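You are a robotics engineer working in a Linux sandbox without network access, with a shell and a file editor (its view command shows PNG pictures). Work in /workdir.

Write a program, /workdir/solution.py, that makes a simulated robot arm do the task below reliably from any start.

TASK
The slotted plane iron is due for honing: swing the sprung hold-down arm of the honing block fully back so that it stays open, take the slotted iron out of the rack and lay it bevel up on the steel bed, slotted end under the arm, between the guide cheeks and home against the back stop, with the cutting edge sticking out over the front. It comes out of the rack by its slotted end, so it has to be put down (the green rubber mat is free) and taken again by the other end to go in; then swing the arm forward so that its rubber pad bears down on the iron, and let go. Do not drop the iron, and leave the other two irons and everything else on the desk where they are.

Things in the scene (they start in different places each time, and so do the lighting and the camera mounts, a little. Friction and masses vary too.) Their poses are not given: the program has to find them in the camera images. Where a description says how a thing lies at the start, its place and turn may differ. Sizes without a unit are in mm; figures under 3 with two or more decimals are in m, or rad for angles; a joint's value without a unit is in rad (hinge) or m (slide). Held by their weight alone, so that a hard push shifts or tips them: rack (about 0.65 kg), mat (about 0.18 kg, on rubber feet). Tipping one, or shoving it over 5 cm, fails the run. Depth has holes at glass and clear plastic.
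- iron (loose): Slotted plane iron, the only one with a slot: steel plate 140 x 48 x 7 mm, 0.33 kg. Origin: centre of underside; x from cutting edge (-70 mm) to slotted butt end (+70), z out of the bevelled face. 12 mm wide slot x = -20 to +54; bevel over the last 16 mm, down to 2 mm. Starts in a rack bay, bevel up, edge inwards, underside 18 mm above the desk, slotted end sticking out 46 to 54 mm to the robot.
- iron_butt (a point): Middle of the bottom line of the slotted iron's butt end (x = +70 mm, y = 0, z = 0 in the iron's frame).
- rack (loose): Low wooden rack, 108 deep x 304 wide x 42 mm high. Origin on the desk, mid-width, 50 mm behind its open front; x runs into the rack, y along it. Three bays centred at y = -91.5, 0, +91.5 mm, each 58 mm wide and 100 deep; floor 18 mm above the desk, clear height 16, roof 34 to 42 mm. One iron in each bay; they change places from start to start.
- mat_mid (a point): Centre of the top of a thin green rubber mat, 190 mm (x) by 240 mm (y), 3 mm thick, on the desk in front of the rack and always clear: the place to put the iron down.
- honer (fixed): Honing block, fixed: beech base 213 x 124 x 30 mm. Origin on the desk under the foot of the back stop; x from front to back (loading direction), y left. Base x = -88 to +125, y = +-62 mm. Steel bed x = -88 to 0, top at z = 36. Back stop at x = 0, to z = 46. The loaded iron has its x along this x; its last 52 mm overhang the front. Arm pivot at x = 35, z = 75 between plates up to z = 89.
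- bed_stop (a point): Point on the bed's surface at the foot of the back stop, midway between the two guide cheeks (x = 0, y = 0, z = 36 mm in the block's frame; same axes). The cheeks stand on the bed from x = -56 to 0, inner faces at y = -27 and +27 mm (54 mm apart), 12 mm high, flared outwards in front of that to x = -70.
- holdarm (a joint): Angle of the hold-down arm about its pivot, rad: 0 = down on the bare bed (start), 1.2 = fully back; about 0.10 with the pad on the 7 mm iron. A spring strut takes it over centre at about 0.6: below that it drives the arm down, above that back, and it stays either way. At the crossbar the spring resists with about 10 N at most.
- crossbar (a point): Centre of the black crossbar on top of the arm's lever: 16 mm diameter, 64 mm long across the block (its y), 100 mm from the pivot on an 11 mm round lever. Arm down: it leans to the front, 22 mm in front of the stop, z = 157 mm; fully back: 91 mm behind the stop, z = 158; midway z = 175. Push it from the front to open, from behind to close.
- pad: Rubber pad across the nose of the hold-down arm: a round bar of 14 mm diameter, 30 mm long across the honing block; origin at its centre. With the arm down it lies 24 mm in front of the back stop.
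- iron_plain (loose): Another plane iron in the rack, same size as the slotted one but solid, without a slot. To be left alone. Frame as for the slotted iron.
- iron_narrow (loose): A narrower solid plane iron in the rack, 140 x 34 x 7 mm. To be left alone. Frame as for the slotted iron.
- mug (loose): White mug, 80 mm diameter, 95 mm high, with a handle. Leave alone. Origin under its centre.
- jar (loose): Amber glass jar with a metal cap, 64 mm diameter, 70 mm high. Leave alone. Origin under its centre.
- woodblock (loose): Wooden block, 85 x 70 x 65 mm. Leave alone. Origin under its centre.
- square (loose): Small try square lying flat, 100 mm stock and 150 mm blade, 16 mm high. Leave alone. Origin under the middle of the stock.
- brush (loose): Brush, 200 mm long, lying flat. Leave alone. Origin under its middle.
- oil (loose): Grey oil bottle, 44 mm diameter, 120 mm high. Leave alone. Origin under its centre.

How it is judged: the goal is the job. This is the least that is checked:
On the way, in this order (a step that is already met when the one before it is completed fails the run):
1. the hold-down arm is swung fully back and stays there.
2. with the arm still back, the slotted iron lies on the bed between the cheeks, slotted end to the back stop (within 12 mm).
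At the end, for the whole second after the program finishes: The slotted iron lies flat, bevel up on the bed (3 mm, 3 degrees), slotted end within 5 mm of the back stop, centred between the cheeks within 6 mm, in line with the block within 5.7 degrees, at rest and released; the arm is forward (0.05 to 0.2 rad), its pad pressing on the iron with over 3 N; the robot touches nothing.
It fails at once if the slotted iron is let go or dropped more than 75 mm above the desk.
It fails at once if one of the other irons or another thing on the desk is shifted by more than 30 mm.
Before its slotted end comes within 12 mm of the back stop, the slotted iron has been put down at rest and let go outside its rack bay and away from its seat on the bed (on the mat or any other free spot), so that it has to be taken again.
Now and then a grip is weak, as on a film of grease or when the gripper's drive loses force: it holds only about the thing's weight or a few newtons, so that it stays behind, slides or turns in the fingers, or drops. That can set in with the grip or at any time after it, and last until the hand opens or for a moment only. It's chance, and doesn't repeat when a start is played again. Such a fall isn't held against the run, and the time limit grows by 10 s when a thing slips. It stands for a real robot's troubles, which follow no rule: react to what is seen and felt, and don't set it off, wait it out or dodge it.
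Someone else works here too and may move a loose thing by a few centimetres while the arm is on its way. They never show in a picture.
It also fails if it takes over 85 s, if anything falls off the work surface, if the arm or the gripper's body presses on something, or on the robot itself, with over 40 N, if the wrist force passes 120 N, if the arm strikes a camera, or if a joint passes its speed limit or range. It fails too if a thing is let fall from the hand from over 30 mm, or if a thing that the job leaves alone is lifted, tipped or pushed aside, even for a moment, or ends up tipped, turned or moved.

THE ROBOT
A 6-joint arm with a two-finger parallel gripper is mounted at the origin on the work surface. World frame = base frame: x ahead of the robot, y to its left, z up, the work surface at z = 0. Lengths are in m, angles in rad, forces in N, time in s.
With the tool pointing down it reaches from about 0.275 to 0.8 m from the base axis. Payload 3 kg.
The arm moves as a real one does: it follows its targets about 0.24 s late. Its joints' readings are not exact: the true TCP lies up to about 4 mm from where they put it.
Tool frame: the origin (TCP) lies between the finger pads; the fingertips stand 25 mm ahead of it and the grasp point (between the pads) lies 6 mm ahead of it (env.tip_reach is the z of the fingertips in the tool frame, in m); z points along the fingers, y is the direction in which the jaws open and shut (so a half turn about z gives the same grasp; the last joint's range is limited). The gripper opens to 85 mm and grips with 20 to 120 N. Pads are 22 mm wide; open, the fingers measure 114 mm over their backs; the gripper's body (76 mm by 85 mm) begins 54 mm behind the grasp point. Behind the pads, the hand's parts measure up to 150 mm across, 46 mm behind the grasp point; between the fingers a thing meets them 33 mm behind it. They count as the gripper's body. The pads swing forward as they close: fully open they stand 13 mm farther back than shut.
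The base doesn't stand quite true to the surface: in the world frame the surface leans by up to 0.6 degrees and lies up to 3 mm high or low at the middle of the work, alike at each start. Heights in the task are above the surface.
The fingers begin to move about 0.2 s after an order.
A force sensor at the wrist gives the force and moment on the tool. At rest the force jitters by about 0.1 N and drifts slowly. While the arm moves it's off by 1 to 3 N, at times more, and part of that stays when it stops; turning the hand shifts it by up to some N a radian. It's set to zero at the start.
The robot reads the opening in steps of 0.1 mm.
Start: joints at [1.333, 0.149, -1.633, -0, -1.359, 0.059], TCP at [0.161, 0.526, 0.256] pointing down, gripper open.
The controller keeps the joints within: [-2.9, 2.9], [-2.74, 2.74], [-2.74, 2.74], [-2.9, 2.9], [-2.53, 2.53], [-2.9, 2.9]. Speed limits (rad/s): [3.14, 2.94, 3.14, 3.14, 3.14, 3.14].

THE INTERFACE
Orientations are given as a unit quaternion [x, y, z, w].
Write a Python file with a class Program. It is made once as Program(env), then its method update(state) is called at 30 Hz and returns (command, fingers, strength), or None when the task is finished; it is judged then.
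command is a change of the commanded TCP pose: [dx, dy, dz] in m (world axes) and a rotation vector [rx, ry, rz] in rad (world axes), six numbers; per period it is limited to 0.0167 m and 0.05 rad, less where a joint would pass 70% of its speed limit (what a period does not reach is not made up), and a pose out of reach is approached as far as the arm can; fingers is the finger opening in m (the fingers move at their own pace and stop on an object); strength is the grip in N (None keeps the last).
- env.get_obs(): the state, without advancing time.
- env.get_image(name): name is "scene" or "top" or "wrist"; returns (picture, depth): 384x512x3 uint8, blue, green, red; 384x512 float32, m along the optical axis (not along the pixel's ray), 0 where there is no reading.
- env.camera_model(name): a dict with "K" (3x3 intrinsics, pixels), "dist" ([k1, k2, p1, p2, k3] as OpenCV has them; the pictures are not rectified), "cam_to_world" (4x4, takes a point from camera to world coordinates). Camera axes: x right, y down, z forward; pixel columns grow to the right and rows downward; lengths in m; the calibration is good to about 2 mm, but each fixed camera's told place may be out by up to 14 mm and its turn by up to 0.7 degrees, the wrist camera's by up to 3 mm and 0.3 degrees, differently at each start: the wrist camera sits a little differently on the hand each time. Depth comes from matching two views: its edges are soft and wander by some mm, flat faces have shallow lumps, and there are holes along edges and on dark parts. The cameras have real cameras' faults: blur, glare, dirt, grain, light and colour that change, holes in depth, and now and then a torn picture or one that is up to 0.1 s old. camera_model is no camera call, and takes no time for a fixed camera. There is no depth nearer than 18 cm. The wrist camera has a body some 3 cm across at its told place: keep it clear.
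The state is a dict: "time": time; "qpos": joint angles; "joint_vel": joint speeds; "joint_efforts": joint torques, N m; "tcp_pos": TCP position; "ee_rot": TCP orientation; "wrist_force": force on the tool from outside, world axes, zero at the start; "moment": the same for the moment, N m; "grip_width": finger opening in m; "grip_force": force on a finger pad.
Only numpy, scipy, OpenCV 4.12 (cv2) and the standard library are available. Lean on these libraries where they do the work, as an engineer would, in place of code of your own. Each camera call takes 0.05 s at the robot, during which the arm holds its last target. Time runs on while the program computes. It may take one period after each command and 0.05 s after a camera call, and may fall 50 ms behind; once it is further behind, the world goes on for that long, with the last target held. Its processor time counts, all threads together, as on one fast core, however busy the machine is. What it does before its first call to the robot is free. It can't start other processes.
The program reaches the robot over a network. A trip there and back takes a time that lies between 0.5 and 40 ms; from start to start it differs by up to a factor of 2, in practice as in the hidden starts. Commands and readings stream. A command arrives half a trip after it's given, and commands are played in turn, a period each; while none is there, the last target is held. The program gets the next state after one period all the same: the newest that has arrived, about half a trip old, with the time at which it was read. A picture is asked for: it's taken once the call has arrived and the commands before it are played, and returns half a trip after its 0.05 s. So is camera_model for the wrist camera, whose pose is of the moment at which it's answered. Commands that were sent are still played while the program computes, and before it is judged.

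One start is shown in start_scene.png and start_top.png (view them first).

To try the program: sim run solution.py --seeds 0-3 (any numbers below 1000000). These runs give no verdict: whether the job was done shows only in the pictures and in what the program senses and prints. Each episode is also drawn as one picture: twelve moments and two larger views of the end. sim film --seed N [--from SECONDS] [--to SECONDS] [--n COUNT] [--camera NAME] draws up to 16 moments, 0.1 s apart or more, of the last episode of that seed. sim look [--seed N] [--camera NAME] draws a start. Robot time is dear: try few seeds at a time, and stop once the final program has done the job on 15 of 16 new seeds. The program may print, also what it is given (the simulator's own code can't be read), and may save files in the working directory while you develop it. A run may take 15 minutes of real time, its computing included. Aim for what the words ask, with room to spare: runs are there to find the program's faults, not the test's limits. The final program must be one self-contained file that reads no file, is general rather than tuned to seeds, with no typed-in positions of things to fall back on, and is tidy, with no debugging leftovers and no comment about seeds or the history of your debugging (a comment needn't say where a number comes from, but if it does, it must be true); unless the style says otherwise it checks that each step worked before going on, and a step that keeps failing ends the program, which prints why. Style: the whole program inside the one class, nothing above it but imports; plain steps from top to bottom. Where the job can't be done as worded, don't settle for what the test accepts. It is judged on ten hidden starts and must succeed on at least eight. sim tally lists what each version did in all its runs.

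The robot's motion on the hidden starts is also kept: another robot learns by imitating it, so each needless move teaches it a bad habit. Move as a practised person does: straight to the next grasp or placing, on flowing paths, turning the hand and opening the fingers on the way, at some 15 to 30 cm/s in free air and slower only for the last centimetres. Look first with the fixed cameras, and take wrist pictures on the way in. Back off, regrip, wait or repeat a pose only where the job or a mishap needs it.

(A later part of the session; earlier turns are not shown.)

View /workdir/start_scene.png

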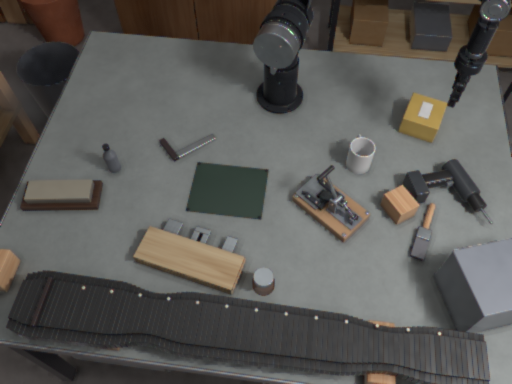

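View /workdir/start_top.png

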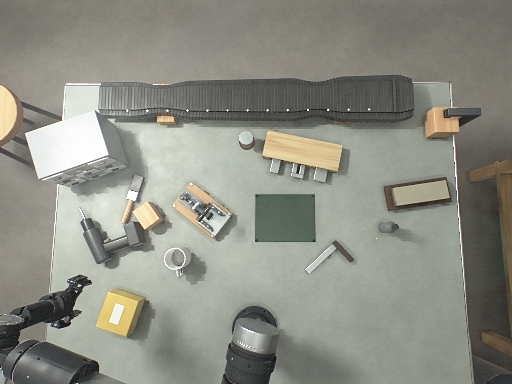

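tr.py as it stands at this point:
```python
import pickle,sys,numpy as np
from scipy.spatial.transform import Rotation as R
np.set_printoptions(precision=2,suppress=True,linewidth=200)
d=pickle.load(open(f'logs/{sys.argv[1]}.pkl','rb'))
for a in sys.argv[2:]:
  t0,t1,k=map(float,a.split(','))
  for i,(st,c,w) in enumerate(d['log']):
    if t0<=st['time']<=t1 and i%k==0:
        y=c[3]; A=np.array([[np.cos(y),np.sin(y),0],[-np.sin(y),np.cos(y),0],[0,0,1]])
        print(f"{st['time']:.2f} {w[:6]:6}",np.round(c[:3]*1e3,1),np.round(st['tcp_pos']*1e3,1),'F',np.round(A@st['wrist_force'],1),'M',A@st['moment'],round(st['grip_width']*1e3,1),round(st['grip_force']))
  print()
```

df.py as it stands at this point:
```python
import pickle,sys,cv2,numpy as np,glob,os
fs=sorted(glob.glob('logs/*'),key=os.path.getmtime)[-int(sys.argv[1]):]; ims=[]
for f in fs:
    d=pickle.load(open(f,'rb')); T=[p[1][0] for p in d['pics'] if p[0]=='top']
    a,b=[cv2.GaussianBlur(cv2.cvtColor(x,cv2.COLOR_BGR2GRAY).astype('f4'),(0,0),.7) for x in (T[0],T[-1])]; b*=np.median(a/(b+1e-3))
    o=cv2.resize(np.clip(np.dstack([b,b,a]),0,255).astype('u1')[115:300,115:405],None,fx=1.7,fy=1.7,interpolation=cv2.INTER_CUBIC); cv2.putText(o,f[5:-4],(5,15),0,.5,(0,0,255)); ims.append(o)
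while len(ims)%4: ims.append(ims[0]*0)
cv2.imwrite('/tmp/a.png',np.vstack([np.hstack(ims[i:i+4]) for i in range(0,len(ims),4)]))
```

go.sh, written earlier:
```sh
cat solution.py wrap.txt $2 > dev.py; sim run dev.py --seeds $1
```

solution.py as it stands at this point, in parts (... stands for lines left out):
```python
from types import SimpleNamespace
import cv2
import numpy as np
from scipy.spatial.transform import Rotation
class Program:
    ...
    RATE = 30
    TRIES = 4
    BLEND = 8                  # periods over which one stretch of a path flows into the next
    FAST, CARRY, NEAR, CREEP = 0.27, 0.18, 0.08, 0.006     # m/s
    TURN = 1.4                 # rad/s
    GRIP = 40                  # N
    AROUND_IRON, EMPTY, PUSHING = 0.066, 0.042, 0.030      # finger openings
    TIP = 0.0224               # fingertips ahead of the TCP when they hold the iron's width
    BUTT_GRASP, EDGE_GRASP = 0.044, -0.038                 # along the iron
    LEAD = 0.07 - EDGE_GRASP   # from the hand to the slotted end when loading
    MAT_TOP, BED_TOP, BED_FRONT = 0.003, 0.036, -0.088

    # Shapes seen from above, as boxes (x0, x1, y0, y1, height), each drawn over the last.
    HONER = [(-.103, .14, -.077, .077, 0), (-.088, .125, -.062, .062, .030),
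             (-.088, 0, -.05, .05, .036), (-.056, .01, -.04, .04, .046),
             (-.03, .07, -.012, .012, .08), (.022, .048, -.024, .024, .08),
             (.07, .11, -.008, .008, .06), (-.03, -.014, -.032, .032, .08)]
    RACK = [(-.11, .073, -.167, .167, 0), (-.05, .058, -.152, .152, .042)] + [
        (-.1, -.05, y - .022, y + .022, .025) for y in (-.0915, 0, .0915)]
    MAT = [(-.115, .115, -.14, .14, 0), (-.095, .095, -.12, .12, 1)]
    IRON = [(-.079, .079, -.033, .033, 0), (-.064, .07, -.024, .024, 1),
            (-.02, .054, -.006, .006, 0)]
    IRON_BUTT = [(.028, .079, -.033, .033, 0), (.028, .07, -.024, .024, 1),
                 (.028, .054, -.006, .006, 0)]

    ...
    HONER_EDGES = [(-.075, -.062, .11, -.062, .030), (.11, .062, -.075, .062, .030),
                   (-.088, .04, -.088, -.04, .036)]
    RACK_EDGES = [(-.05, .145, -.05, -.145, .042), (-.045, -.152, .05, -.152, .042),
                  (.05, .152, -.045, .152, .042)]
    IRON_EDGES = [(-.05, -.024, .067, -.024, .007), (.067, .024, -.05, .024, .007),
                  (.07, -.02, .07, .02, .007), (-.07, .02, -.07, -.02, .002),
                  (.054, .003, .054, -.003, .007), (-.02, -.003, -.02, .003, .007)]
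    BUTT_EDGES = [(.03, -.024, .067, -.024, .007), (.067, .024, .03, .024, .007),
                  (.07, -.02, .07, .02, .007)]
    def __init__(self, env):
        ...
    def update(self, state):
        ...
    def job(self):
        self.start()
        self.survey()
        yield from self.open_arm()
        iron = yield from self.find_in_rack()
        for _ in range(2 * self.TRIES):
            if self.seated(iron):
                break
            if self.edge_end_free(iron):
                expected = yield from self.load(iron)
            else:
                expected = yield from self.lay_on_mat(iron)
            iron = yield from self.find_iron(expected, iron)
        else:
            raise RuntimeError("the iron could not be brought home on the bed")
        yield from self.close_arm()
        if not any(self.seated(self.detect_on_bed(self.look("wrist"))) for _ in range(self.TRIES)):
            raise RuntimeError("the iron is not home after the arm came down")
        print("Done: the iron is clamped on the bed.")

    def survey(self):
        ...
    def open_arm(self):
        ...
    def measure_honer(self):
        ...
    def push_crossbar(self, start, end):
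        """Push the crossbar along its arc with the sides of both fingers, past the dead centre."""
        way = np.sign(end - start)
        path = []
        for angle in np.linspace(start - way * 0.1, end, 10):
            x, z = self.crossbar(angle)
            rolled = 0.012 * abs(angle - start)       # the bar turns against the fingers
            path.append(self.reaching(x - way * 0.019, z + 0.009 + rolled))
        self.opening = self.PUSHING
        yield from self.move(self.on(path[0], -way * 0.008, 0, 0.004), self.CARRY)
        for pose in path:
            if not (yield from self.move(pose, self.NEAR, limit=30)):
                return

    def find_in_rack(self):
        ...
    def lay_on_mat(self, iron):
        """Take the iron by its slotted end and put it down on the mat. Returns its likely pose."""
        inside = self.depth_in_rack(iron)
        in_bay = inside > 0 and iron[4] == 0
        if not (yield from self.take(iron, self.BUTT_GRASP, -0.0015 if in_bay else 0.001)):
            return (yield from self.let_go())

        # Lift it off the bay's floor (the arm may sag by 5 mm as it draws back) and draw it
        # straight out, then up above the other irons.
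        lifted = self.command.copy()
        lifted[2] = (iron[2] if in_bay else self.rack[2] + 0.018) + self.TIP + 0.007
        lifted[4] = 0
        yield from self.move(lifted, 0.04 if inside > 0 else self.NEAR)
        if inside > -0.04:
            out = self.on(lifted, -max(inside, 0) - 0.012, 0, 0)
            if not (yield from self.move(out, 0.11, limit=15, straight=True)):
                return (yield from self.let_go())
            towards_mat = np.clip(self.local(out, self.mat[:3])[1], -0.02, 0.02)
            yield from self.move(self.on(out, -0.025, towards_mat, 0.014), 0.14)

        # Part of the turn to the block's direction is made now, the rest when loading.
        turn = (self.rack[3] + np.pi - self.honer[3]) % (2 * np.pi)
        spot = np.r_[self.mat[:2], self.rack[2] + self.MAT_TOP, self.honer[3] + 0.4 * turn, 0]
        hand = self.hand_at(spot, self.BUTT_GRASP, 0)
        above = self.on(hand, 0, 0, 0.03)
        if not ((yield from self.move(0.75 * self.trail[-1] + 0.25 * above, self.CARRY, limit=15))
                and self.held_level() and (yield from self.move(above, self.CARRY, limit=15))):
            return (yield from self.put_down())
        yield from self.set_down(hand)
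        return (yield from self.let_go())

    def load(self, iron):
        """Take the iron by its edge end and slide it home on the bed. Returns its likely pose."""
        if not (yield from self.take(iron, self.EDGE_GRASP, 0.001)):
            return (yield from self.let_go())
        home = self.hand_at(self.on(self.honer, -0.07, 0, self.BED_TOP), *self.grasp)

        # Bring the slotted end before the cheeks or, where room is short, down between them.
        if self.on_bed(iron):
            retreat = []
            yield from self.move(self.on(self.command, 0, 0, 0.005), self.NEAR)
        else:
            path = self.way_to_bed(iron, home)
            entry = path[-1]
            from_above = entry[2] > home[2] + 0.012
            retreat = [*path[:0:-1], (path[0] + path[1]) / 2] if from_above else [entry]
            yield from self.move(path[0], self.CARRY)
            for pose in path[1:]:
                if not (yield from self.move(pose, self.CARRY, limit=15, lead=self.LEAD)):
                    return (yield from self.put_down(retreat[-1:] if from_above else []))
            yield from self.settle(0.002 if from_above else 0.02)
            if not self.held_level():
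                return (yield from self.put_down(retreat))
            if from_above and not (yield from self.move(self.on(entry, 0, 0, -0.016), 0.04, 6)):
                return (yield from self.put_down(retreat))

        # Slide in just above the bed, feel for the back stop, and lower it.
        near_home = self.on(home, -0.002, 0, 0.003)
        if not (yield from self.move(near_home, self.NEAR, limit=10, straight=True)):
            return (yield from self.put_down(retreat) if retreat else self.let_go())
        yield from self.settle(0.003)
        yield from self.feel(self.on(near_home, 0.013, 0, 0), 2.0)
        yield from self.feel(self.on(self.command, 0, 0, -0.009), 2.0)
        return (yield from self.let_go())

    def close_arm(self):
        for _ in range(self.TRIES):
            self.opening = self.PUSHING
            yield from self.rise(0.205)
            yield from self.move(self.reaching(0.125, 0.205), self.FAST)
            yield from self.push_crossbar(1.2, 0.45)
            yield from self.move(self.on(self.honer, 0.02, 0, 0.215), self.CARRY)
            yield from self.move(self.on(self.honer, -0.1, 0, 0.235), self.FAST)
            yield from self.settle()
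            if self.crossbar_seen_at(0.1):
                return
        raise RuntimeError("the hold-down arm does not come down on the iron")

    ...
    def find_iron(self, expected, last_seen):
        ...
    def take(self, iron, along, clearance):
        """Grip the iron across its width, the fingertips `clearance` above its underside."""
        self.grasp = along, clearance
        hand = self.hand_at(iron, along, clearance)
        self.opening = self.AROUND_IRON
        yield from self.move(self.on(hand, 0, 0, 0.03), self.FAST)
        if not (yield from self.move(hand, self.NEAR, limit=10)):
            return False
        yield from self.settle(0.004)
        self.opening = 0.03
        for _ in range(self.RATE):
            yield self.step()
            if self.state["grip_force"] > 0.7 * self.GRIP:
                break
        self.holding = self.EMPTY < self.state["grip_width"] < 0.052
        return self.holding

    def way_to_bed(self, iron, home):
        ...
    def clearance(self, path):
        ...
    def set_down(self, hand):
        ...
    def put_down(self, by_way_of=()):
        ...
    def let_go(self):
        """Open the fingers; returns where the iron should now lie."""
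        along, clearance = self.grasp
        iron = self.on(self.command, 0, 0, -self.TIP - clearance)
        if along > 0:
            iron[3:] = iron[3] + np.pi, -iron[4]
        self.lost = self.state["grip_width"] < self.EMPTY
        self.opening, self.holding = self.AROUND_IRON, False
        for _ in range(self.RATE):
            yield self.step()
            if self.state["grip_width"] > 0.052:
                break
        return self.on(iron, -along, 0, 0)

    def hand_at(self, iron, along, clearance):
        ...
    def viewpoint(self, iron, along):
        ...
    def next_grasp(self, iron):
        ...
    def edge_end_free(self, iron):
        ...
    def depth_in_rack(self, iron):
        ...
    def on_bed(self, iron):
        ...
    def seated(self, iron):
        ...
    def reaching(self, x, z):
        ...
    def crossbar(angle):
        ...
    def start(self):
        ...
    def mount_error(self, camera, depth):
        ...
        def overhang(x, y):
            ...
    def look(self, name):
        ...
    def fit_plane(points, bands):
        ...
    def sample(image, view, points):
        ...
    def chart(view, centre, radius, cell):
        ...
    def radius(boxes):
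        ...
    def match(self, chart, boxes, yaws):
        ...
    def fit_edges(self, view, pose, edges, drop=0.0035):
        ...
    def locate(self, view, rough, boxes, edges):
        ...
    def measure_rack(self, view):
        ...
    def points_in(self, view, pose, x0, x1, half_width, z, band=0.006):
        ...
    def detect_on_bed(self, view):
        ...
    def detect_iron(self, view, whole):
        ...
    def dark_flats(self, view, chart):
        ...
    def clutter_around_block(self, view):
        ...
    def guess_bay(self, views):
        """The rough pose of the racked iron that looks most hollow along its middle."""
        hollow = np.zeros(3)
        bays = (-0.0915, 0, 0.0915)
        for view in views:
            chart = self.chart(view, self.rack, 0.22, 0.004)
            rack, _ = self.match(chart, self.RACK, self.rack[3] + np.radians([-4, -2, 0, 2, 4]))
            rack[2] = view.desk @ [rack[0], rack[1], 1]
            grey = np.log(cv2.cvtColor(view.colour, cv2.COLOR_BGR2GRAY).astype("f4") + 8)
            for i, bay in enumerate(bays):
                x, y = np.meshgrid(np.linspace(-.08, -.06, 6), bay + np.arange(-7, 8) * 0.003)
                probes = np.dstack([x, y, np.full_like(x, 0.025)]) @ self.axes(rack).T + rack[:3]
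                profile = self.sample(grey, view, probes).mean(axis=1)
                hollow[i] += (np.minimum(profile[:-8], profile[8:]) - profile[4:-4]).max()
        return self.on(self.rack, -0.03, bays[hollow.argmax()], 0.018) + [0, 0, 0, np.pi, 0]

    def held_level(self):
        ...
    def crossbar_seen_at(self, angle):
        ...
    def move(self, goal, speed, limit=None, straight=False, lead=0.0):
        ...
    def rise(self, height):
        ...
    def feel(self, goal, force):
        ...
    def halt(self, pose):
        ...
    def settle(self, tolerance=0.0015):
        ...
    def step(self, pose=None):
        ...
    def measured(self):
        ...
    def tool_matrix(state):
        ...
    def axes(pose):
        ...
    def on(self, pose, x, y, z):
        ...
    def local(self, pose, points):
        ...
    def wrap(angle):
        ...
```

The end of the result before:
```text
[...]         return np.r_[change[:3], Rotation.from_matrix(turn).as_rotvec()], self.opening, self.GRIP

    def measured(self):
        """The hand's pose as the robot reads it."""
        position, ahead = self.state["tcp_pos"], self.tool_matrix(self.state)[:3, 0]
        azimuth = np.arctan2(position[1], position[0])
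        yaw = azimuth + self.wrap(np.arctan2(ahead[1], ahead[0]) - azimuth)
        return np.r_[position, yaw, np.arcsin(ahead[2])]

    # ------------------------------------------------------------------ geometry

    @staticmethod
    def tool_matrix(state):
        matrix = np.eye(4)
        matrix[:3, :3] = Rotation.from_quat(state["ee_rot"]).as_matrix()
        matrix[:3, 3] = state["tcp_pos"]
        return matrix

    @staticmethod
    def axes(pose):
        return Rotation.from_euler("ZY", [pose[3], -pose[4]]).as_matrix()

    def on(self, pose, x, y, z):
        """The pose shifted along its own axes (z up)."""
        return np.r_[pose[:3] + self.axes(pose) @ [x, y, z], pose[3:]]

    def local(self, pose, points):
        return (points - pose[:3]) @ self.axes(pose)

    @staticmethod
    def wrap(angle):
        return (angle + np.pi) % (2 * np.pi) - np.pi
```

```bash
cd /workdir; python3 - <<'E'
s=open('solution.py').read()
s=s.replace('''            yield self.step()
            if self.state["grip_force"] > 0.7 * self.GRIP:
                break
        self.holding = self.EMPTY < self.state["grip_width"] < 0.052
        return self.holding
''','''            yield self.step()
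            if self.state["grip_force"] > 0.7 * self.GRIP or self.state["grip_width"] < self.EMPTY:
                break
        self.holding = (self.EMPTY < self.state["grip_width"] < 0.052
                        and self.state["grip_force"] > 0.5 * self.GRIP)
        return self.holding
''').replace('''        self.opening = 0.03
        for _ in range(self.RATE):''','''        self.opening = self.PUSHING
        for _ in range(20):''').replace("self.opening = self.PUSHING\n        for _ in range(20)","self.opening = 0.03\n        for _ in range(int(0.6 * self.RATE))")
s=s.replace('''        iron = yield from self.find_in_rack()
        for _ in''','''        iron = yield from self.find_in_rack()

        # Rack to mat, then mat to bed. Where the iron is seen after each move decides the next,
        # so an iron that has slipped is taken again from where it lies.
        for _ in''').replace('''on the bed")
        yield from self.close_arm()''','''on the bed")

        yield from self.close_arm()''')
s=s.replace("self.move(self.on(entry, 0, 0, -0.016), 0.04, 6)):","self.move(between_cheeks, 0.04, limit=6)):").replace("            if from_above and not","            between_cheeks = self.on(entry, 0, 0, -0.016)\n            if from_above and not")
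open('solution.py','w').write(s)
E
sed -n 300,425p solution.py; python3 tr.py 32960_12366 26.2,28.6,3
cat > inj.txt <<'E'

_f = Program.feel
def fl(s, goal, force):
    if s.where == 'load' and not hasattr(s, 'once'):
        s.once = 1; yield from s.move(s.on(s.command, -0.007, 0, 0), 0.03); yield from s.settle(); return True
    return (yield from _f(s, goal, force))
Program.feel = fl
E
sh go.sh 137 inj.txt | grep -v -E 'printed|drawn|crossbar_seen'; python3 df.py 1
```

View /tmp/a.png

```text
            room = self.clearance(path + [home]) if np.hypot(*path[-1][:2]) > 0.275 else -1
            if room > 0.015:
                return path
            if room > best[1]:
                best = path, room
        return best[0]

    def clearance(self, path):
        """The least gap between the clutter and the loaded hand along a path."""
        butts = [self.on(pose, self.LEAD, 0, 0) for pose in path]
        gap = 1.0
        for butt in np.concatenate([np.linspace(a, b, 16)[1:] for a, b in zip(butts, butts[1:])]):
            x, y, z = self.local(self.on(butt, -self.LEAD, 0, 0), self.clutter).T
            # The iron, the fingers and their knuckles: middle, half sizes, lowest height.
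            for middle, half_x, half_y, low in ((0.038, 0.07, 0.024, -0.03),
                                                (0, 0.014, 0.042, -0.03), (0, 0.018, 0.072, 0.025)):
                outside = np.maximum(0, [abs(x - middle) - half_x, abs(y) - half_y])
                gap = np.hypot(*outside)[z > low].min(initial=gap)
        return gap

    def set_down(self, hand):
        if (yield from self.move(self.on(hand, 0, 0, 0.003), self.NEAR, limit=12)):
            yield from self.settle(0.003)
            yield from self.feel(self.on(hand, 0, 0, -0.008), 4.5)

    def put_down(self, by_way_of=()):
        """After a mishap: lay the iron down, if it is still in the hand, to take it afresh."""
        print("The iron slipped or met something; it will be taken afresh.")
        if self.state["grip_width"] > self.EMPTY:
            for pose in by_way_of:
                yield from self.move(pose, 0.12, limit=15)
            hand = self.trail[-1].copy()
            hand[2] = self.rack[2] + self.MAT_TOP + self.TIP
            yield from self.set_down(hand)
        return (yield from self.let_go())

    def let_go(self):
        """Open the fingers; returns where the iron should now lie."""
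        along, clearance = self.grasp
        iron = self.on(self.command, 0, 0, -self.TIP - clearance)
        if along > 0:
            iron[3:] = iron[3] + np.pi, -iron[4]
        self.lost = self.state["grip_width"] < self.EMPTY
        self.opening, self.holding = self.AROUND_IRON, False
        for _ in range(self.RATE):
            yield self.step()
            if self.state["grip_width"] > 0.052:
                break
        return self.on(iron, -along, 0, 0)

    def hand_at(self, iron, along, clearance):
        """The hand's pose for a grip at `along`, with the camera over the iron's far end."""
        hand = self.on(iron, along, 0, self.TIP + clearance)
        if along > 0:
            hand[3:] = hand[3] + np.pi, -hand[4]
        azimuth = np.arctan2(hand[1], hand[0])
        hand[3] = azimuth + self.wrap(hand[3] - azimuth)
        return hand

    def viewpoint(self, iron, along):
        hand = self.hand_at(iron, along, 0)
        hand[2], hand[4] = 0.205 if self.on_bed(iron) else 0.14, 0
        return hand

    def next_grasp(self, iron):
        return self.EDGE_GRASP if self.edge_end_free(iron) else self.BUTT_GRASP

    def edge_end_free(self, iron):
        twist = self.wrap(iron[3] - np.arctan2(iron[1], iron[0]))
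        return self.depth_in_rack(iron) < -0.03 and abs(twist) < np.radians(140)

    def depth_in_rack(self, iron):
        """How far the cutting edge lies behind the rack's front."""
        x, y, _ = self.local(self.rack, self.on(iron, -0.07, 0, 0)[:3])
        return x + 0.05 if abs(y) < 0.17 else -1.0

    def on_bed(self, iron):
        x, y, z = self.local(self.honer, iron[:3])
        return (x > self.BED_FRONT - 0.01 and abs(y) < 0.006 and abs(z - self.BED_TOP) < 0.005
                and abs(self.wrap(iron[3] - self.honer[3])) < 0.09 and iron[4] == 0)

    def seated(self, iron):
        return (iron is not None and self.on_bed(iron)
                and self.local(self.honer, iron[:3])[0] > -0.07 - 0.002)

    def reaching(self, x, z):
        """A hand pose over the block's middle line, tilted outwards near the end of the reach."""
        hand = self.on(self.honer, x, 0, z)
        hand[4] = max(0, np.hypot(*hand[:2]) - 0.77) / 0.29
        return hand

    @staticmethod
    def crossbar(angle):
        """The crossbar's (x, z) in the block's frame at an angle of the hold-down arm."""
        return 0.035 + 0.1 * np.sin(angle - 0.606), 0.075 + 0.1 * np.cos(angle - 0.606)

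    # ------------------------------------------------------------------ seeing

    def start(self):
        """Take over the hand's pose and the cameras' models; calibrate the wrist camera."""
        self.command = self.measured()
        self.trail = [self.command.copy()] * self.BLEND
        self.opening, self.holding = 0.085, False
        self.cameras = {}
        pixels = np.mgrid[:384, :512][::-1].reshape(2, -1).T.astype(np.float32)
        for name in ("wrist", "top", "scene"):
            model = self.env.camera_model(name)
            step = 2 if name == "wrist" else 1
            some = np.ascontiguousarray(pixels.reshape(384, 512, 2)[::step, ::step])
            rays = cv2.undistortPoints(some.reshape(-1, 1, 2), model["K"], model["dist"])
            rays = np.dstack([rays.reshape(some.shape), np.ones(some.shape[:2], np.float32)])
            self.cameras[name] = SimpleNamespace(K=model["K"], dist=model["dist"], rays=rays,
                                                 step=step, pose=model["cam_to_world"])
        wrist = self.cameras["wrist"]
        wrist.pose = np.linalg.inv(self.tool_matrix(self.state)) @ wrist.pose
        wrist.pose[:3, 3] += self.mount_error(wrist, self.env.get_image("wrist")[1])

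    def mount_error(self, camera, depth):
        """The wrist camera's offset from its told place, from the open fingertips' outline."""
        near = cv2.medianBlur((depth == 0).astype(np.float32), 5)
        half, front, tip = self.state["grip_width"] / 2, 0.011, self.env.tip_reach - 0.013
        across, along = np.meshgrid(np.linspace(-.007, .007, 57), np.linspace(-1, 1, 9))

        def overhang(x, y):
            seen = self.sample(near, camera, np.dstack([x, y, np.full_like(x, tip)]))
            return (np.median(seen.mean(axis=1)) - 0.5) * 0.014
26.29 close_ [651.6 243.9 203. ] [600.6 190.9 211.2] F [-0.7 -0.8  0.8] M [ 0.03  0.04 -0.03] 30.0 0
26.39 close_ [671.1 262.1 202.5] [619. 207. 211.] F [-0.2 -1.  -0.5] M [ 0.02  0.03 -0.02] 30.0 0
26.49 close_ [690.5 280.3 202. ] [637.9 224.8 210.7] F [ 0.2 -1.1 -0. ] M [ 0.03  0.04 -0.03] 30.0 0
26.59 close_ [710.  298.5 201.6] [657.2 242.8 210.5] F [-0.4 -1.2  0.2] M [ 0.03  0.04 -0.03] 30.0 0
26.69 push_c [724.6 312.2 197.3] [676.7 261.  210.3] F [ 0.  -0.   0.3] M [ 0.03  0.05 -0.03] 30.0 0
26.79 push_c [732.  319.2 187.3] [696.1 279.1 210. ] F [ 0.3 -0.8  0.6] M [ 0.03  0.03 -0.03] 30.0 0
26.89 push_c [732.5 319.6 173.8] [713.3 295.3 207.7] F [ 0.5 -0.8  1.2] M [ 0.03  0.01 -0.03] 30.0 0
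26.99 push_c [730.5 317.7 164.5] [725.4 307.  200.8] F [ 0.5 -1.2  0.8] M [ 0.03  0.01 -0.04] 30.0 0
27.09 push_c [726.9 314.3 162.1] [730.6 312.9 189.6] F [ 0.6 -0.4 -0.1] M [ 0.02 -0.01 -0.03] 30.0 0
27.19 push_c [722.7 310.4 164.2] [730.  314.3 177.6] F [ 0.2 -1.  -1.2] M [ 0.04  0.07 -0.04] 30.0 0
27.29 push_c [718.3 306.3 168.1] [730.6 315.4 172.8] F [ 0.7 -0.6 -0.1] M [ 0.01  0.01 -0.02] 30.0 0
27.39 push_c [713.8 302.1 172. ] [727.8 314.1 168.4] F [-0.2 -1.  -0. ] M [ 0.03  0.05 -0.03] 30.0 0
27.49 push_c [709.2 297.7 175.6] [722.7 311.7 165.5] F [ 0.2 -1.1 -0.6] M [ 0.03  0.04 -0.04] 30.0 0
27.59 push_c [704.3 293.2 178.7] [719.3 309.1 166.5] F [11.7  1.  -0. ] M [ 0.39 -1.95 -0.13] 30.0 5
27.69 push_c [699.4 288.6 181.3] [715.2 305.5 170.3] F [11.7 -1.5  1.1] M [-0.12 -2.03 -0.13] 30.0 6
27.79 push_c [694.4 283.9 183.4] [710.7 301.7 173.8] F [11.6 -6.9  2.7] M [-1.01 -1.96 -0.11] 30.0 5
27.89 push_c [689.3 279.1 185. ] [705.8 298.1 176.9] F [ 9.6 -9.9  1.9] M [-1.61 -1.71 -0.08] 30.0 5
27.99 push_c [684.1 274.3 186.1] [699.3 294.9 179.4] F [ 8.9 -8.9  2.2] M [-1.38 -1.5  -0.1 ] 30.0 4
28.09 push_c [679.  269.5 186.8] [692.5 290.3 181.5] F [ 7.5 -6.6  3.2] M [-1.   -1.23 -0.09] 30.0 3
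28.19 close_ [673.7 264.6 187.4] [685.9 285.3 183. ] F [ 4.2 -4.   3. ] M [-0.51 -0.78 -0.07] 30.0 2
28.29 close_ [668.  259.2 191.9] [680.3 280.5 183.8] F [ 2.8 -1.7  2.6] M [-0.07 -0.44 -0.06] 30.0 1
28.39 close_ [661.2 252.8 200.6] [675.  274.4 184.5] F [ 1.3 -0.1 -0.3] M [ 0.08 -0.07 -0.03] 30.0 0
28.49 close_ [649.9 242.3 209.8] [670.3 267.1 187.6] F [ 0.9 -0.8 -0.6] M [ 0.01  0.01 -0.03] 30.0 0
28.59 close_ [634.2 227.5 216.1] [665.1 259.7 194.3] F [ 0.6 -0.3 -0.4] M [ 0.02 -0.01 -0.03] 30.0 0

seed 137: ran (46.38 s, 0.11 s of it while the program computed)
  peaks (forces smoothed over 0.04 s; joint_speed as a share of its limit): {'wrist_N': 26.49, 'joint_speed': 0.5}
      0.0-  2.4 measure_honer None [459.2, 279.1, -3.4, 36.0, 0.0] mount [-1.4 -0.5 -1.5]
      2.4-  4.2 push_crossbar None F27 
      6.4-  7.2 find_in_rack [521.4, -315.6, 19.2, 122.2, 0.0] rack [535.7, -339.1, 0.7, -57.8, 0.0]
      7.2-  8.7 take True [498.2, -278.5, 41.2, -57.7, 0.1] w 46.4 f 44
      7.2-  9.9 lay_on_mat [503.6, -289.8, 27.2, 122.1, 0.1] F9 
      9.9- 11.0 find_iron [516.6, -312.9, 18.9, 122.3, 0.0] inhoner [-301.7 -512.5   22.4]
     11.0- 12.8 take True [493.5, -275.7, 40.7, -57.7, 0.1] w 46.5 f 44
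     14.4- 14.4 held_level True 
     15.8- 16.8 feel True F7 [434.0, -74.5, 25.0, -109.5, 0.1] inhoner [-228.3 -271.1   28.4]
     11.0- 17.1 lay_on_mat [419.2, -115.9, 4.7, 70.5, -0.0] F17 
     17.1- 20.3 find_iron [421.3, -109.3, 3.6, 69.1, 0.0] F3 inhoner [-259.1 -291.8    7. ]
     20.3- 21.9 take True [408.1, -144.4, 28.1, 69.0, 0.1] w 46.3 f 40
    The iron slipped or met something; it will be taken afresh.
     22.3- 22.7 put_down [419.9, -100.4, 31.6, 68.1, 0.0] 
     20.3- 22.7 load [419.9, -100.4, 31.6, 68.1, 0.0] F26 
     22.7- 23.9 find_iron [419.6, -109.3, 3.3, 68.3, 0.0] inhoner [-260.4 -290.8    6.7]
     23.9- 25.5 take True [405.9, -144.3, 27.8, 68.2, 0.1] w 46.4 f 40
     28.5- 28.5 held_level True 
     30.0- 31.0 feel True F4 [365.5, 211.1, 56.8, 36.1, 0.3] inhoner [-1.157e+02  1.000e-01  6.020e+01]
     23.9- 31.2 load [395.3, 232.6, 34.3, 36.0, 0.0] F27 
       on bed [-78.6, -0.0, 36.0] -0.1
     31.2- 32.5 find_iron [395.6, 232.8, 32.6, 35.9, 0.0] F8 inhoner [-78.6  -0.   36. ]
     32.5- 34.3 take True [365.0, 211.1, 56.9, 36.0, 0.1] w 46.2 f 45
     35.5- 36.2 feel True F10 [372.5, 216.2, 60.5, 36.1, -0.2] inhoner [-107.1    0.2   63.9]
     36.2- 37.3 feel True F7 [372.5, 216.2, 57.3, 36.1, -0.4] inhoner [-107.1    0.2   60.7]
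     32.5- 37.5 load [402.9, 238.1, 34.5, 36.0, 0.0] F18 
       on bed [-69.7, 0.1, 36.0] -0.3
     37.5- 39.7 find_iron [402.8, 238.2, 32.6, 35.8, 0.0] F9 inhoner [-69.7   0.1  36. ]
     40.7- 42.2 push_crossbar None F10 
     39.7- 43.6 close_arm None F9 
       on bed [-68.8, 0.7, 36.0] -0.2
    Done: the iron is clamped on the bed.
    log 31708_12699
1 run
```

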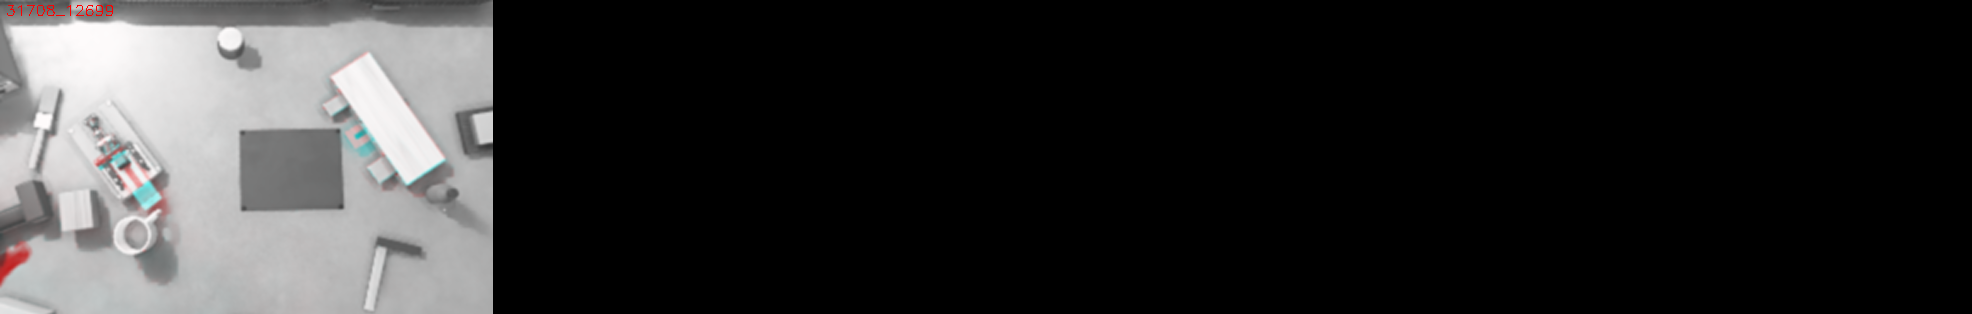

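```bash
cd /workdir; python3 tr.py 31708_12699 8.7,10,3 12.3,14.4,2 37.5,39.8,4; python3 - <<'E'
import pickle,numpy as np
from scipy.spatial.transform import Rotation as R
d=pickle.load(open('logs/31708_12699.pkl','rb'))
for st,c,w in d['log'][::12]:
    if 28<st['time']<41: M=R.from_quat(st['ee_rot']).as_matrix(); print(round(st['time'],1),w,np.degrees([np.arctan2(M[1,0],M[0,0])-c[3],np.arcsin(M[2,0])-c[4],M[2,1]]).round(2),((st['tcp_pos']-c[:3])*1e3).round(1))
E
```

```text
8.73 lay_on [ 498.  -278.4   40.3] [ 498.2 -278.5   41.2] F [ 0.4 -1.9  4.1] M [0.03 0.03 0.01] 46.4 44
8.83 lay_on [ 498.  -278.4   41.7] [ 498.2 -278.5   41.2] F [-0.1 -1.9  8.8] M [0.06 0.14 0.02] 46.4 44
8.93 lay_on [ 498.  -278.4   44.4] [ 498.2 -278.5   41.2] F [ 1.2 -3.3  1.6] M [-0.23  0.02 -0.02] 46.4 44
9.03 lay_on [ 496.5 -276.2   47.1] [ 498.2 -278.5   41.2] F [ 1.1 -1.8  0.3] M [0.01 0.05 0.  ] 47.5 14
9.13 lay_on [ 492.8 -270.5   48.5] [ 498.2 -278.5   41.1] F [ 1.4 -1.9 -0.1] M [0.02 0.01 0.01] 47.5 13
9.23 lay_on [ 487.4 -261.7   48.6] [ 496.8 -277.8   41.5] F [ 1.7 -1.3 -0.8] M [ 0.12 -0.07  0.04] 47.5 12
9.33 lay_on [ 482.1 -252.2   48.6] [ 492.5 -275.7   43.9] F [ 2.1 -2.1 -1. ] M [ 0.06 -0.08  0.05] 47.5 9
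9.43 lay_on [ 477.1 -242.6   48.6] [ 487.8 -269.9   46.6] F [ 2.2 -2.2  0.1] M [ 0.01 -0.15  0.02] 47.0 9
9.53 lay_on [ 484.3 -263.8   47.8] [ 482.6 -260.4   48.3] F [ 1.3 -2.5  1. ] M [-0.01  0.01  0.01] 32.7 0
9.63 lay_on [ 484.3 -263.8   47.8] [ 479.5 -251.5   49. ] F [-0.  -1.8  0.6] M [0.04 0.13 0.02] 30.0 0
9.73 lay_on [ 484.3 -263.8   47.8] [ 480.2 -251.5   49.8] F [ 0.9 -2.  -0.4] M [0.02 0.08 0.01] 30.0 0
9.83 lay_on [ 484.3 -263.8   47.8] [ 484.2 -256.    50.5] F [ 1.7 -1.5  0.4] M [0.03 0.01 0.02] 40.8 0
9.93 find_i [ 484.3 -263.8   48.8] [ 485.8 -260.1   49.8] F [ 1.9 -1.8  0. ] M [ 0.04 -0.01  0.02] 55.6 0

12.34 take   [ 493.2 -275.7   39.8] [ 495.6 -276.6   43.2] F [ 1.4 -1.6  0.5] M [0.03 0.03 0.02] 66.0 0
12.41 take   [ 493.2 -275.7   39.8] [ 495.4 -276.5   42.7] F [ 1.3 -1.8  0.2] M [0.03 0.02 0.01] 66.0 0
12.47 take   [ 493.2 -275.7   39.8] [ 494.7 -276.2   42. ] F [ 1.4 -2.   0.2] M [0.03 0.03 0.02] 66.0 0
12.54 take   [ 493.2 -275.7   39.8] [ 494.1 -275.9   41.4] F [ 1.2 -1.9 -0.1] M [0.02 0.02 0.02] 66.0 0
12.61 take   [ 493.2 -275.7   39.8] [ 493.8 -275.8   41. ] F [ 1.3 -1.9 -0.1] M [0.03 0.03 0.01] 66.0 0
12.68 take   [ 493.2 -275.7   39.8] [ 493.6 -275.7   40.8] F [ 1.3 -1.9 -0.1] M [0.03 0.02 0.01] 60.2 0
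12.74 take   [ 493.2 -275.7   39.8] [ 493.5 -275.7   40.7] F [ 1.3 -1.8  0.1] M [0.02 0.02 0.02] 50.4 0
12.81 lay_on [ 493.2 -275.7   40.3] [ 493.5 -275.7   40.8] F [-0.1 -2.7  7.2] M [-0.06  0.19  0.02] 46.5 44
12.88 lay_on [ 493.2 -275.7   41.4] [ 493.5 -275.7   40.8] F [-0.1 -2.6  7. ] M [-0.08  0.15  0.01] 46.5 44
12.94 lay_on [ 493.2 -275.7   43. ] [ 493.5 -275.7   40.8] F [-0.1 -2.5  7.2] M [-0.09  0.16  0.01] 46.5 44
13.01 lay_on [ 492.9 -275.3   45.1] [ 493.5 -275.7   40.8] F [-0.1 -2.6  7. ] M [-0.07  0.17  0.01] 46.5 44
13.07 lay_on [ 491.7 -273.5   46.8] [ 493.5 -275.7   40.8] F [-0.3 -2.6  7.1] M [-0.08  0.16  0.01] 46.5 44
13.14 lay_on [ 489.5 -270.1   47.9] [ 493.5 -275.7   40.8] F [-0.1 -2.4  7.2] M [-0.08  0.16  0.01] 46.5 44
13.21 lay_on [ 486.3 -265.2   48.3] [ 493.5 -275.7   40.8] F [ 0.2 -2.4  7.2] M [-0.04  0.11  0.01] 46.5 44
13.28 lay_on [ 482.5 -259.2   48.3] [ 493.  -275.4   41.1] F [ 3.1 -0.7  2.8] M [ 0.26 -0.32  0.03] 46.5 43
13.34 lay_on [ 478.9 -253.1   48.3] [ 490.8 -274.2   41.7] F [ 3.1  3.7 -2.2] M [ 1.06 -0.22  0.6 ] 46.5 42
13.41 lay_on [ 475.4 -246.9   48.3] [ 487.1 -271.8   42.9] F [ 2.   0.1 -3.2] M [ 0.41 -0.02  0.26] 46.5 42
13.47 lay_on [ 472.2 -240.5   48.3] [ 483.3 -267.1   44.4] F [ 2.4  0.7 -2.6] M [ 0.56 -0.02  0.34] 46.5 42
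13.54 lay_on [ 468.9 -234.2   48.3] [ 479.8 -261.2   45.9] F [ 2.1 -0.9 -2.2] M [0.29 0.06 0.17] 46.5 43
13.61 lay_on [ 465.5 -227.9   48.3] [ 476.2 -254.5   47.1] F [ 1.6 -1.8 -2.5] M [0.02 0.11 0.01] 46.5 43
13.68 lay_on [ 462.1 -221.6   48.3] [ 472.9 -247.8   47.8] F [ 1.  -2.2 -3. ] M [0.01 0.16 0.  ] 46.5 43
13.74 lay_on [ 458.4 -215.5   48.3] [ 470.7 -241.4   48.3] F [ 1.5 -2.  -3.5] M [0.03 0.13 0.01] 46.5 43
13.81 lay_on [ 454.6 -209.5   48.3] [ 468.2 -235.    48.6] F [ 1.1 -1.8 -3.1] M [0.03 0.13 0.02] 46.5 43
13.88 lay_on [ 450.6 -203.6   48.3] [ 465.3 -228.6   48.7] F [ 1.4 -2.  -2.7] M [0.04 0.13 0.01] 46.5 43
13.94 lay_on [ 446.5 -197.9   48.6] [ 462.  -222.3   48.8] F [ 1.9 -1.6 -2.4] M [0.03 0.14 0.01] 46.5 43
14.01 lay_on [ 443.7 -191.6   49.6] [ 458.6 -216.1   48.9] F [ 1.5 -1.5 -2.4] M [0.03 0.13 0.02] 46.5 43
14.07 lay_on [ 442.  -184.8   51.6] [ 454.9 -210.1   48.9] F [ 0.9 -1.6 -2.5] M [0.02 0.14 0.01] 46.5 43
14.14 lay_on [ 441.6 -177.5   54.5] [ 451.1 -204.2   49.1] F [ 1.2 -2.1 -2.8] M [0.01 0.14 0.01] 46.5 43
14.21 lay_on [ 442.3 -169.5   57.7] [ 447.8 -198.1   49.7] F [ 2.2 -1.9 -3. ] M [-0.01  0.15  0.  ] 46.5 43
14.28 lay_on [ 442.6 -161.4   59.9] [ 445.3 -191.7   51. ] F [ 1.3 -2.6 -2.9] M [-0.02  0.16  0.  ] 46.5 43
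14.34 lay_on [ 442.5 -153.1   61.1] [ 444.5 -185.1   53. ] F [ 1.6 -2.  -2.2] M [-0.03  0.16  0.01] 46.5 43

37.62 find_i [372.1 215.7  62.8] [372.8 216.4  57.3] F [ 0.  -0.9  0.2] M [ 0.02 -0.01  0.01] 61.7 0
37.75 find_i [372.1 215.7  84.6] [373.1 216.7  58.1] F [-0.  -0.8 -0.1] M [0.02 0.01 0.01] 66.0 0
37.88 find_i [372.1 215.7 119.5] [374.2 217.4  66.8] F [ 0.1 -0.7 -0.9] M [ 0.01 -0.    0.02] 66.0 0
38.02 find_i [372.1 215.7 155.5] [374.3 217.5  88.7] F [ 0.1 -1.1 -0.1] M [ 0.01 -0.    0.01] 66.0 0
38.15 find_i [372.1 215.7 188.1] [375.1 218.1 119.8] F [ 0.5 -0.3 -0.7] M [0.02 0.   0.01] 66.0 0
38.28 find_i [372.1 215.7 203.9] [375.6 218.4 154.2] F [-0.1  0.1  0.7] M [0.01 0.   0.01] 66.0 0
38.42 find_i [372.1 215.7 205. ] [375.9 218.6 184. ] F [ 0.4 -0.5  0.1] M [0.02 0.   0.01] 66.0 0
38.55 find_i [372.1 215.7 205. ] [375.5 218.4 200.3] F [-0.1 -0.9  0.7] M [0.02 0.01 0.01] 66.0 0
38.68 find_i [372.1 215.7 205. ] [374.5 217.7 204.8] F [-0.  -0.6  0. ] M [0.01 0.   0.01] 66.0 0
38.82 find_i [372.1 215.7 205. ] [374.  217.4 206.1] F [ 0.  -0.7  0. ] M [0.01 0.   0.02] 66.0 0
38.95 find_i [372.1 215.7 205. ] [374.  217.4 206.8] F [ 0.  -0.8 -0.1] M [0.01 0.01 0.02] 66.0 0
39.08 find_i [372.1 215.7 205. ] [374.1 217.4 207.2] F [-0.1 -0.5  0.2] M [ 0.01 -0.    0.01] 66.0 0
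39.22 find_i [372.1 215.7 205. ] [374.1 217.4 207.4] F [ 0.2 -0.6 -0.1] M [ 0.01 -0.    0.01] 66.0 0
39.35 find_i [372.1 215.7 205. ] [374.5 217.2 208.5] F [ 0.1 -0.8  0.1] M [0.01 0.01 0.01] 66.0 0
39.48 find_i [372.1 215.7 205. ] [374.4 217.1 208.8] F [ 0.  -0.8  0.4] M [0.01 0.01 0.01] 66.0 0
39.62 find_i [372.1 215.7 205. ] [373.2 215.7 207. ] F [-0.2 -0.9  0.3] M [0.01 0.01 0.01] 66.0 0

28.0 load [-0.12  0.33  0.  ] [ 19.6 -29.    1.9]
28.4 load [-0.04  0.1   0.03] [ 1.9 -1.6  0.9]
28.9 load [0.02 0.   0.04] [-0.2 -0.3 10.2]
29.3 load [0.03 0.07 0.04] [-0.9 -0.8  5.1]
29.7 load [ 0.03 -0.    0.03] [4.1 2.9 0.3]
30.1 feel [ 0.03 -0.07  0.03] [ 0.1  0.2 -0.1]
30.5 feel [0.03 0.11 0.04] [0.3 0.4 2.7]
30.9 feel [0.03 0.35 0.04] [1.1 0.9 4.5]
31.3 find_iron [0.03 0.22 0.04] [ 0.8  0.7 -4. ]
31.7 find_iron [ 0.03 -0.6   0.02] [ -3.8  -2.5 -69.7]
32.1 find_iron [ 0.02 -0.24  0.03] [ -1.2  -0.7 -32.9]
32.5 find_iron [-0.01 -0.08 -0.04] [-0.8  0.1 -2. ]
33.0 take [ 0.04  0.67 -0.02] [ 2.2  2.1 61.2]
33.4 take [ 0.07  0.58 -0.02] [ 3.   2.6 46.6]
33.8 take [ 0.07  0.26 -0.03] [ 1.2  1.4 11.6]
34.1 take [ 0.07  0.1  -0.03] [0.2 0.6 1.2]
34.5 load [-0.04  0.09 -0.03] [-3.9 -2.3 -2.6]
35.0 load [-0.06 -0.03 -0.03] [-2.6 -1.4 -2. ]
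35.4 load [-0.06 -0.03 -0.03] [-2.1 -1.1 -2. ]
35.8 feel [-0.06 -0.03 -0.03] [-1.  -0.4  0.2]
36.1 feel [ 0.03 -0.13 -0.04] [-0.8 -0.3  1.7]
36.5 feel [ 0.03 -0.29 -0.04] [0.3 0.5 3.2]
37.0 feel [ 0.03 -0.34 -0.04] [0.3 0.5 4.4]
37.4 load [ 0.04 -0.39 -0.04] [ 0.3  0.5 -0.7]
37.8 find_iron [ 0.07 -0.24 -0.04] [  1.    0.9 -26.5]
38.1 find_iron [ 0.08  0.12 -0.03] [  2.9   2.3 -68.4]
38.5 find_iron [ 0.08  0.37 -0.03] [ 3.4  2.6 -4.7]
39.0 find_iron [ 0.08  0.06 -0.04] [1.9 1.6 1.8]
39.4 find_iron [0.11 0.23 0.05] [2.3 1.4 3.5]
39.8 close_arm [ 0.02 -0.08  0.04] [-2.5 -2.8  0.9]
40.2 close_arm [-0.09  0.14  0.04] [-55.4 -42.2   3. ]
40.6 close_arm [-0.37  0.56  0.05] [-57.9 -47.7   4.1]
```

```bash
cd /workdir; python3 - <<'E'
s=open('solution.py').read()
def rep(a,b,new):
    global s
    i=s.index(a); j=s.index(b,i); s=s[:i]+new+s[j:]
rep("        # Lift it off the bay's","            if not (yield from self.move(out",'''        # Lift it off the bay's floor (the arm may sag by 5 mm as it draws back) and into the
        # bay's middle, with a head start for the base joint, which is late to follow.
        lifted = self.command.copy()
        lifted[2] = (iron[2] if in_bay else self.rack[2] + 0.018) + self.TIP + 0.007
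        lifted[4] = head_start = 0
        if in_bay:
            off_middle = self.BAYS - self.local(self.rack, lifted[:3])[1]
            lifted = self.on(lifted, 0, np.clip(min(off_middle, key=abs), -0.003, 0.003), 0)
            head_start = np.clip(0.04 * (np.arctan2(lifted[1], lifted[0]) - lifted[3]), -.002, .002)
        yield from self.move(self.on(lifted, 0, head_start, 0), 0.04 if inside > 0 else self.NEAR)

        # Draw it straight out, then up above the other irons.
        if inside > -0.04:
            out = self.on(lifted, -max(inside, 0) - 0.012, 0, 0)
''')
s=s.replace("        lifted[4] = head_start = 0\n","        lifted[4] = 0\n        head_start = 0\n")
s=s.replace("    MAT_TOP, BED_TOP","    BAYS = np.array([-0.0915, 0, 0.0915])                  # across the rack\n    MAT_TOP, BED_TOP")
s=s.replace("for y in (-.0915, 0, .0915)]","for y in BAYS]").replace("        bays = (-0.0915, 0, 0.0915)\n","").replace("enumerate(bays)","enumerate(self.BAYS)").replace("-0.03, bays[hollow.argmax()], 0.018) + [0, 0, 0, np.pi, 0]","-0.03, self.BAYS[hollow.argmax()], 0.018) + [0, 0, 0, np.pi, 0]")
open('solution.py','w').write(s)
E
awk 'length>100' solution.py
cat > lat.py <<'E'
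import pickle,glob,numpy as np,os,sys
for f in sorted(glob.glob('logs/*'),key=os.path.getmtime)[-int(sys.argv[1]):]:
    d=pickle.load(open(f,'rb')); t0=[e for e in d['ev'] if e[0]=='take'][0][2]; y=d['rack'][3]; A=np.array([[np.cos(y),np.sin(y),0],[-np.sin(y),np.cos(y),0],[0,0,1]])
    F=np.array([A@l[0]['wrist_force'] for l in d['log'] if t0-.3<l[0]['time']<t0+1.3]); F-=F[0]; F=F[14:]; print(f,'lat %.1f pull %.1f zmin %.1f'%(abs(F[:,1]).max(),F[:,0].max(),F[:,2].min()))
E
python3 lat.py 16; sh go.sh 200-203 | grep -E 'seed .*ran|peaks|slipped|Done|STOP|no iron|on bed|Error'; python3 lat.py 4; python3 df.py 4
```

View /tmp/a.png

```text
logs/34342_12452.pkl lat 3.4 pull 6.9 zmin -4.1
logs/33014_12497.pkl lat 0.6 pull 3.4 zmin -4.0
logs/31607_12599.pkl lat 5.4 pull 2.2 zmin -3.5
logs/34666_12733.pkl lat 1.2 pull 2.7 zmin -3.1
logs/33457_12740.pkl lat 0.8 pull 2.7 zmin -4.3
logs/31877_12599.pkl lat 0.7 pull 2.3 zmin -3.0
logs/32938_12650.pkl lat 0.9 pull 2.2 zmin -3.4
logs/32960_12366.pkl lat 1.2 pull 3.4 zmin -4.0
logs/34333_12758.pkl lat 5.8 pull 3.8 zmin -4.0
logs/33083_12358.pkl lat 0.6 pull 2.1 zmin -3.4
logs/36105_12785.pkl lat 4.1 pull 3.4 zmin -4.1
logs/32096_12654.pkl lat 4.0 pull 2.0 zmin -3.9
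logs/34765_12612.pkl lat 1.0 pull 3.3 zmin -4.3
logs/33285_12812.pkl lat 0.7 pull 2.2 zmin -0.6
logs/32578_12637.pkl lat 1.0 pull 2.6 zmin -4.4
logs/31708_12699.pkl lat 1.3 pull 1.4 zmin -1.4
seed 200: ran (35.97 s, 0.12 s of it while the program computed)
  peaks (forces smoothed over 0.04 s; joint_speed as a share of its limit): {'wrist_N': 26.07, 'joint_speed': 0.47}
    The iron slipped or met something; it will be taken afresh.
       on bed [-69.4, 1.1, 36.0] -0.3
       on bed [-68.5, 1.2, 36.0] -0.5
    Done: the iron is clamped on the bed.
seed 201: ran (31.9 s, 0.18 s of it while the program computed)
  peaks (forces smoothed over 0.04 s; joint_speed as a share of its limit): {'wrist_N': 24.12, 'joint_speed': 0.52}
       on bed [-68.8, 0.5, 36.0] 0.2
       on bed [-68.5, 0.4, 36.0] -0.1
    Done: the iron is clamped on the bed.
seed 202: ran (36.73 s, 0.18 s of it while the program computed)
  peaks (forces smoothed over 0.04 s; joint_speed as a share of its limit): {'wrist_N': 27.29, 'joint_speed': 0.5}
    The iron slipped or met something; it will be taken afresh.
       on bed [-68.9, 0.4, 36.0] -0.4
       on bed [-68.6, 0.5, 36.0] -0.2
    Done: the iron is clamped on the bed.
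seed 203: ran (31.75 s, 0.17 s of it while the program computed)
  peaks (forces smoothed over 0.04 s; joint_speed as a share of its limit): {'wrist_N': 25.04, 'joint_speed': 0.52}
       on bed [-68.7, 1.3, 36.0] -0.3
       on bed [-68.4, 1.4, 36.0] -0.8
    Done: the iron is clamped on the bed.
logs/35779_12490.pkl lat 2.8 pull 3.5 zmin -4.5
logs/33911_12612.pkl lat 1.3 pull 2.3 zmin -3.9
logs/33746_12580.pkl lat 2.7 pull 2.6 zmin -2.6
logs/34367_12726.pkl lat 1.0 pull 3.3 zmin -4.2
```

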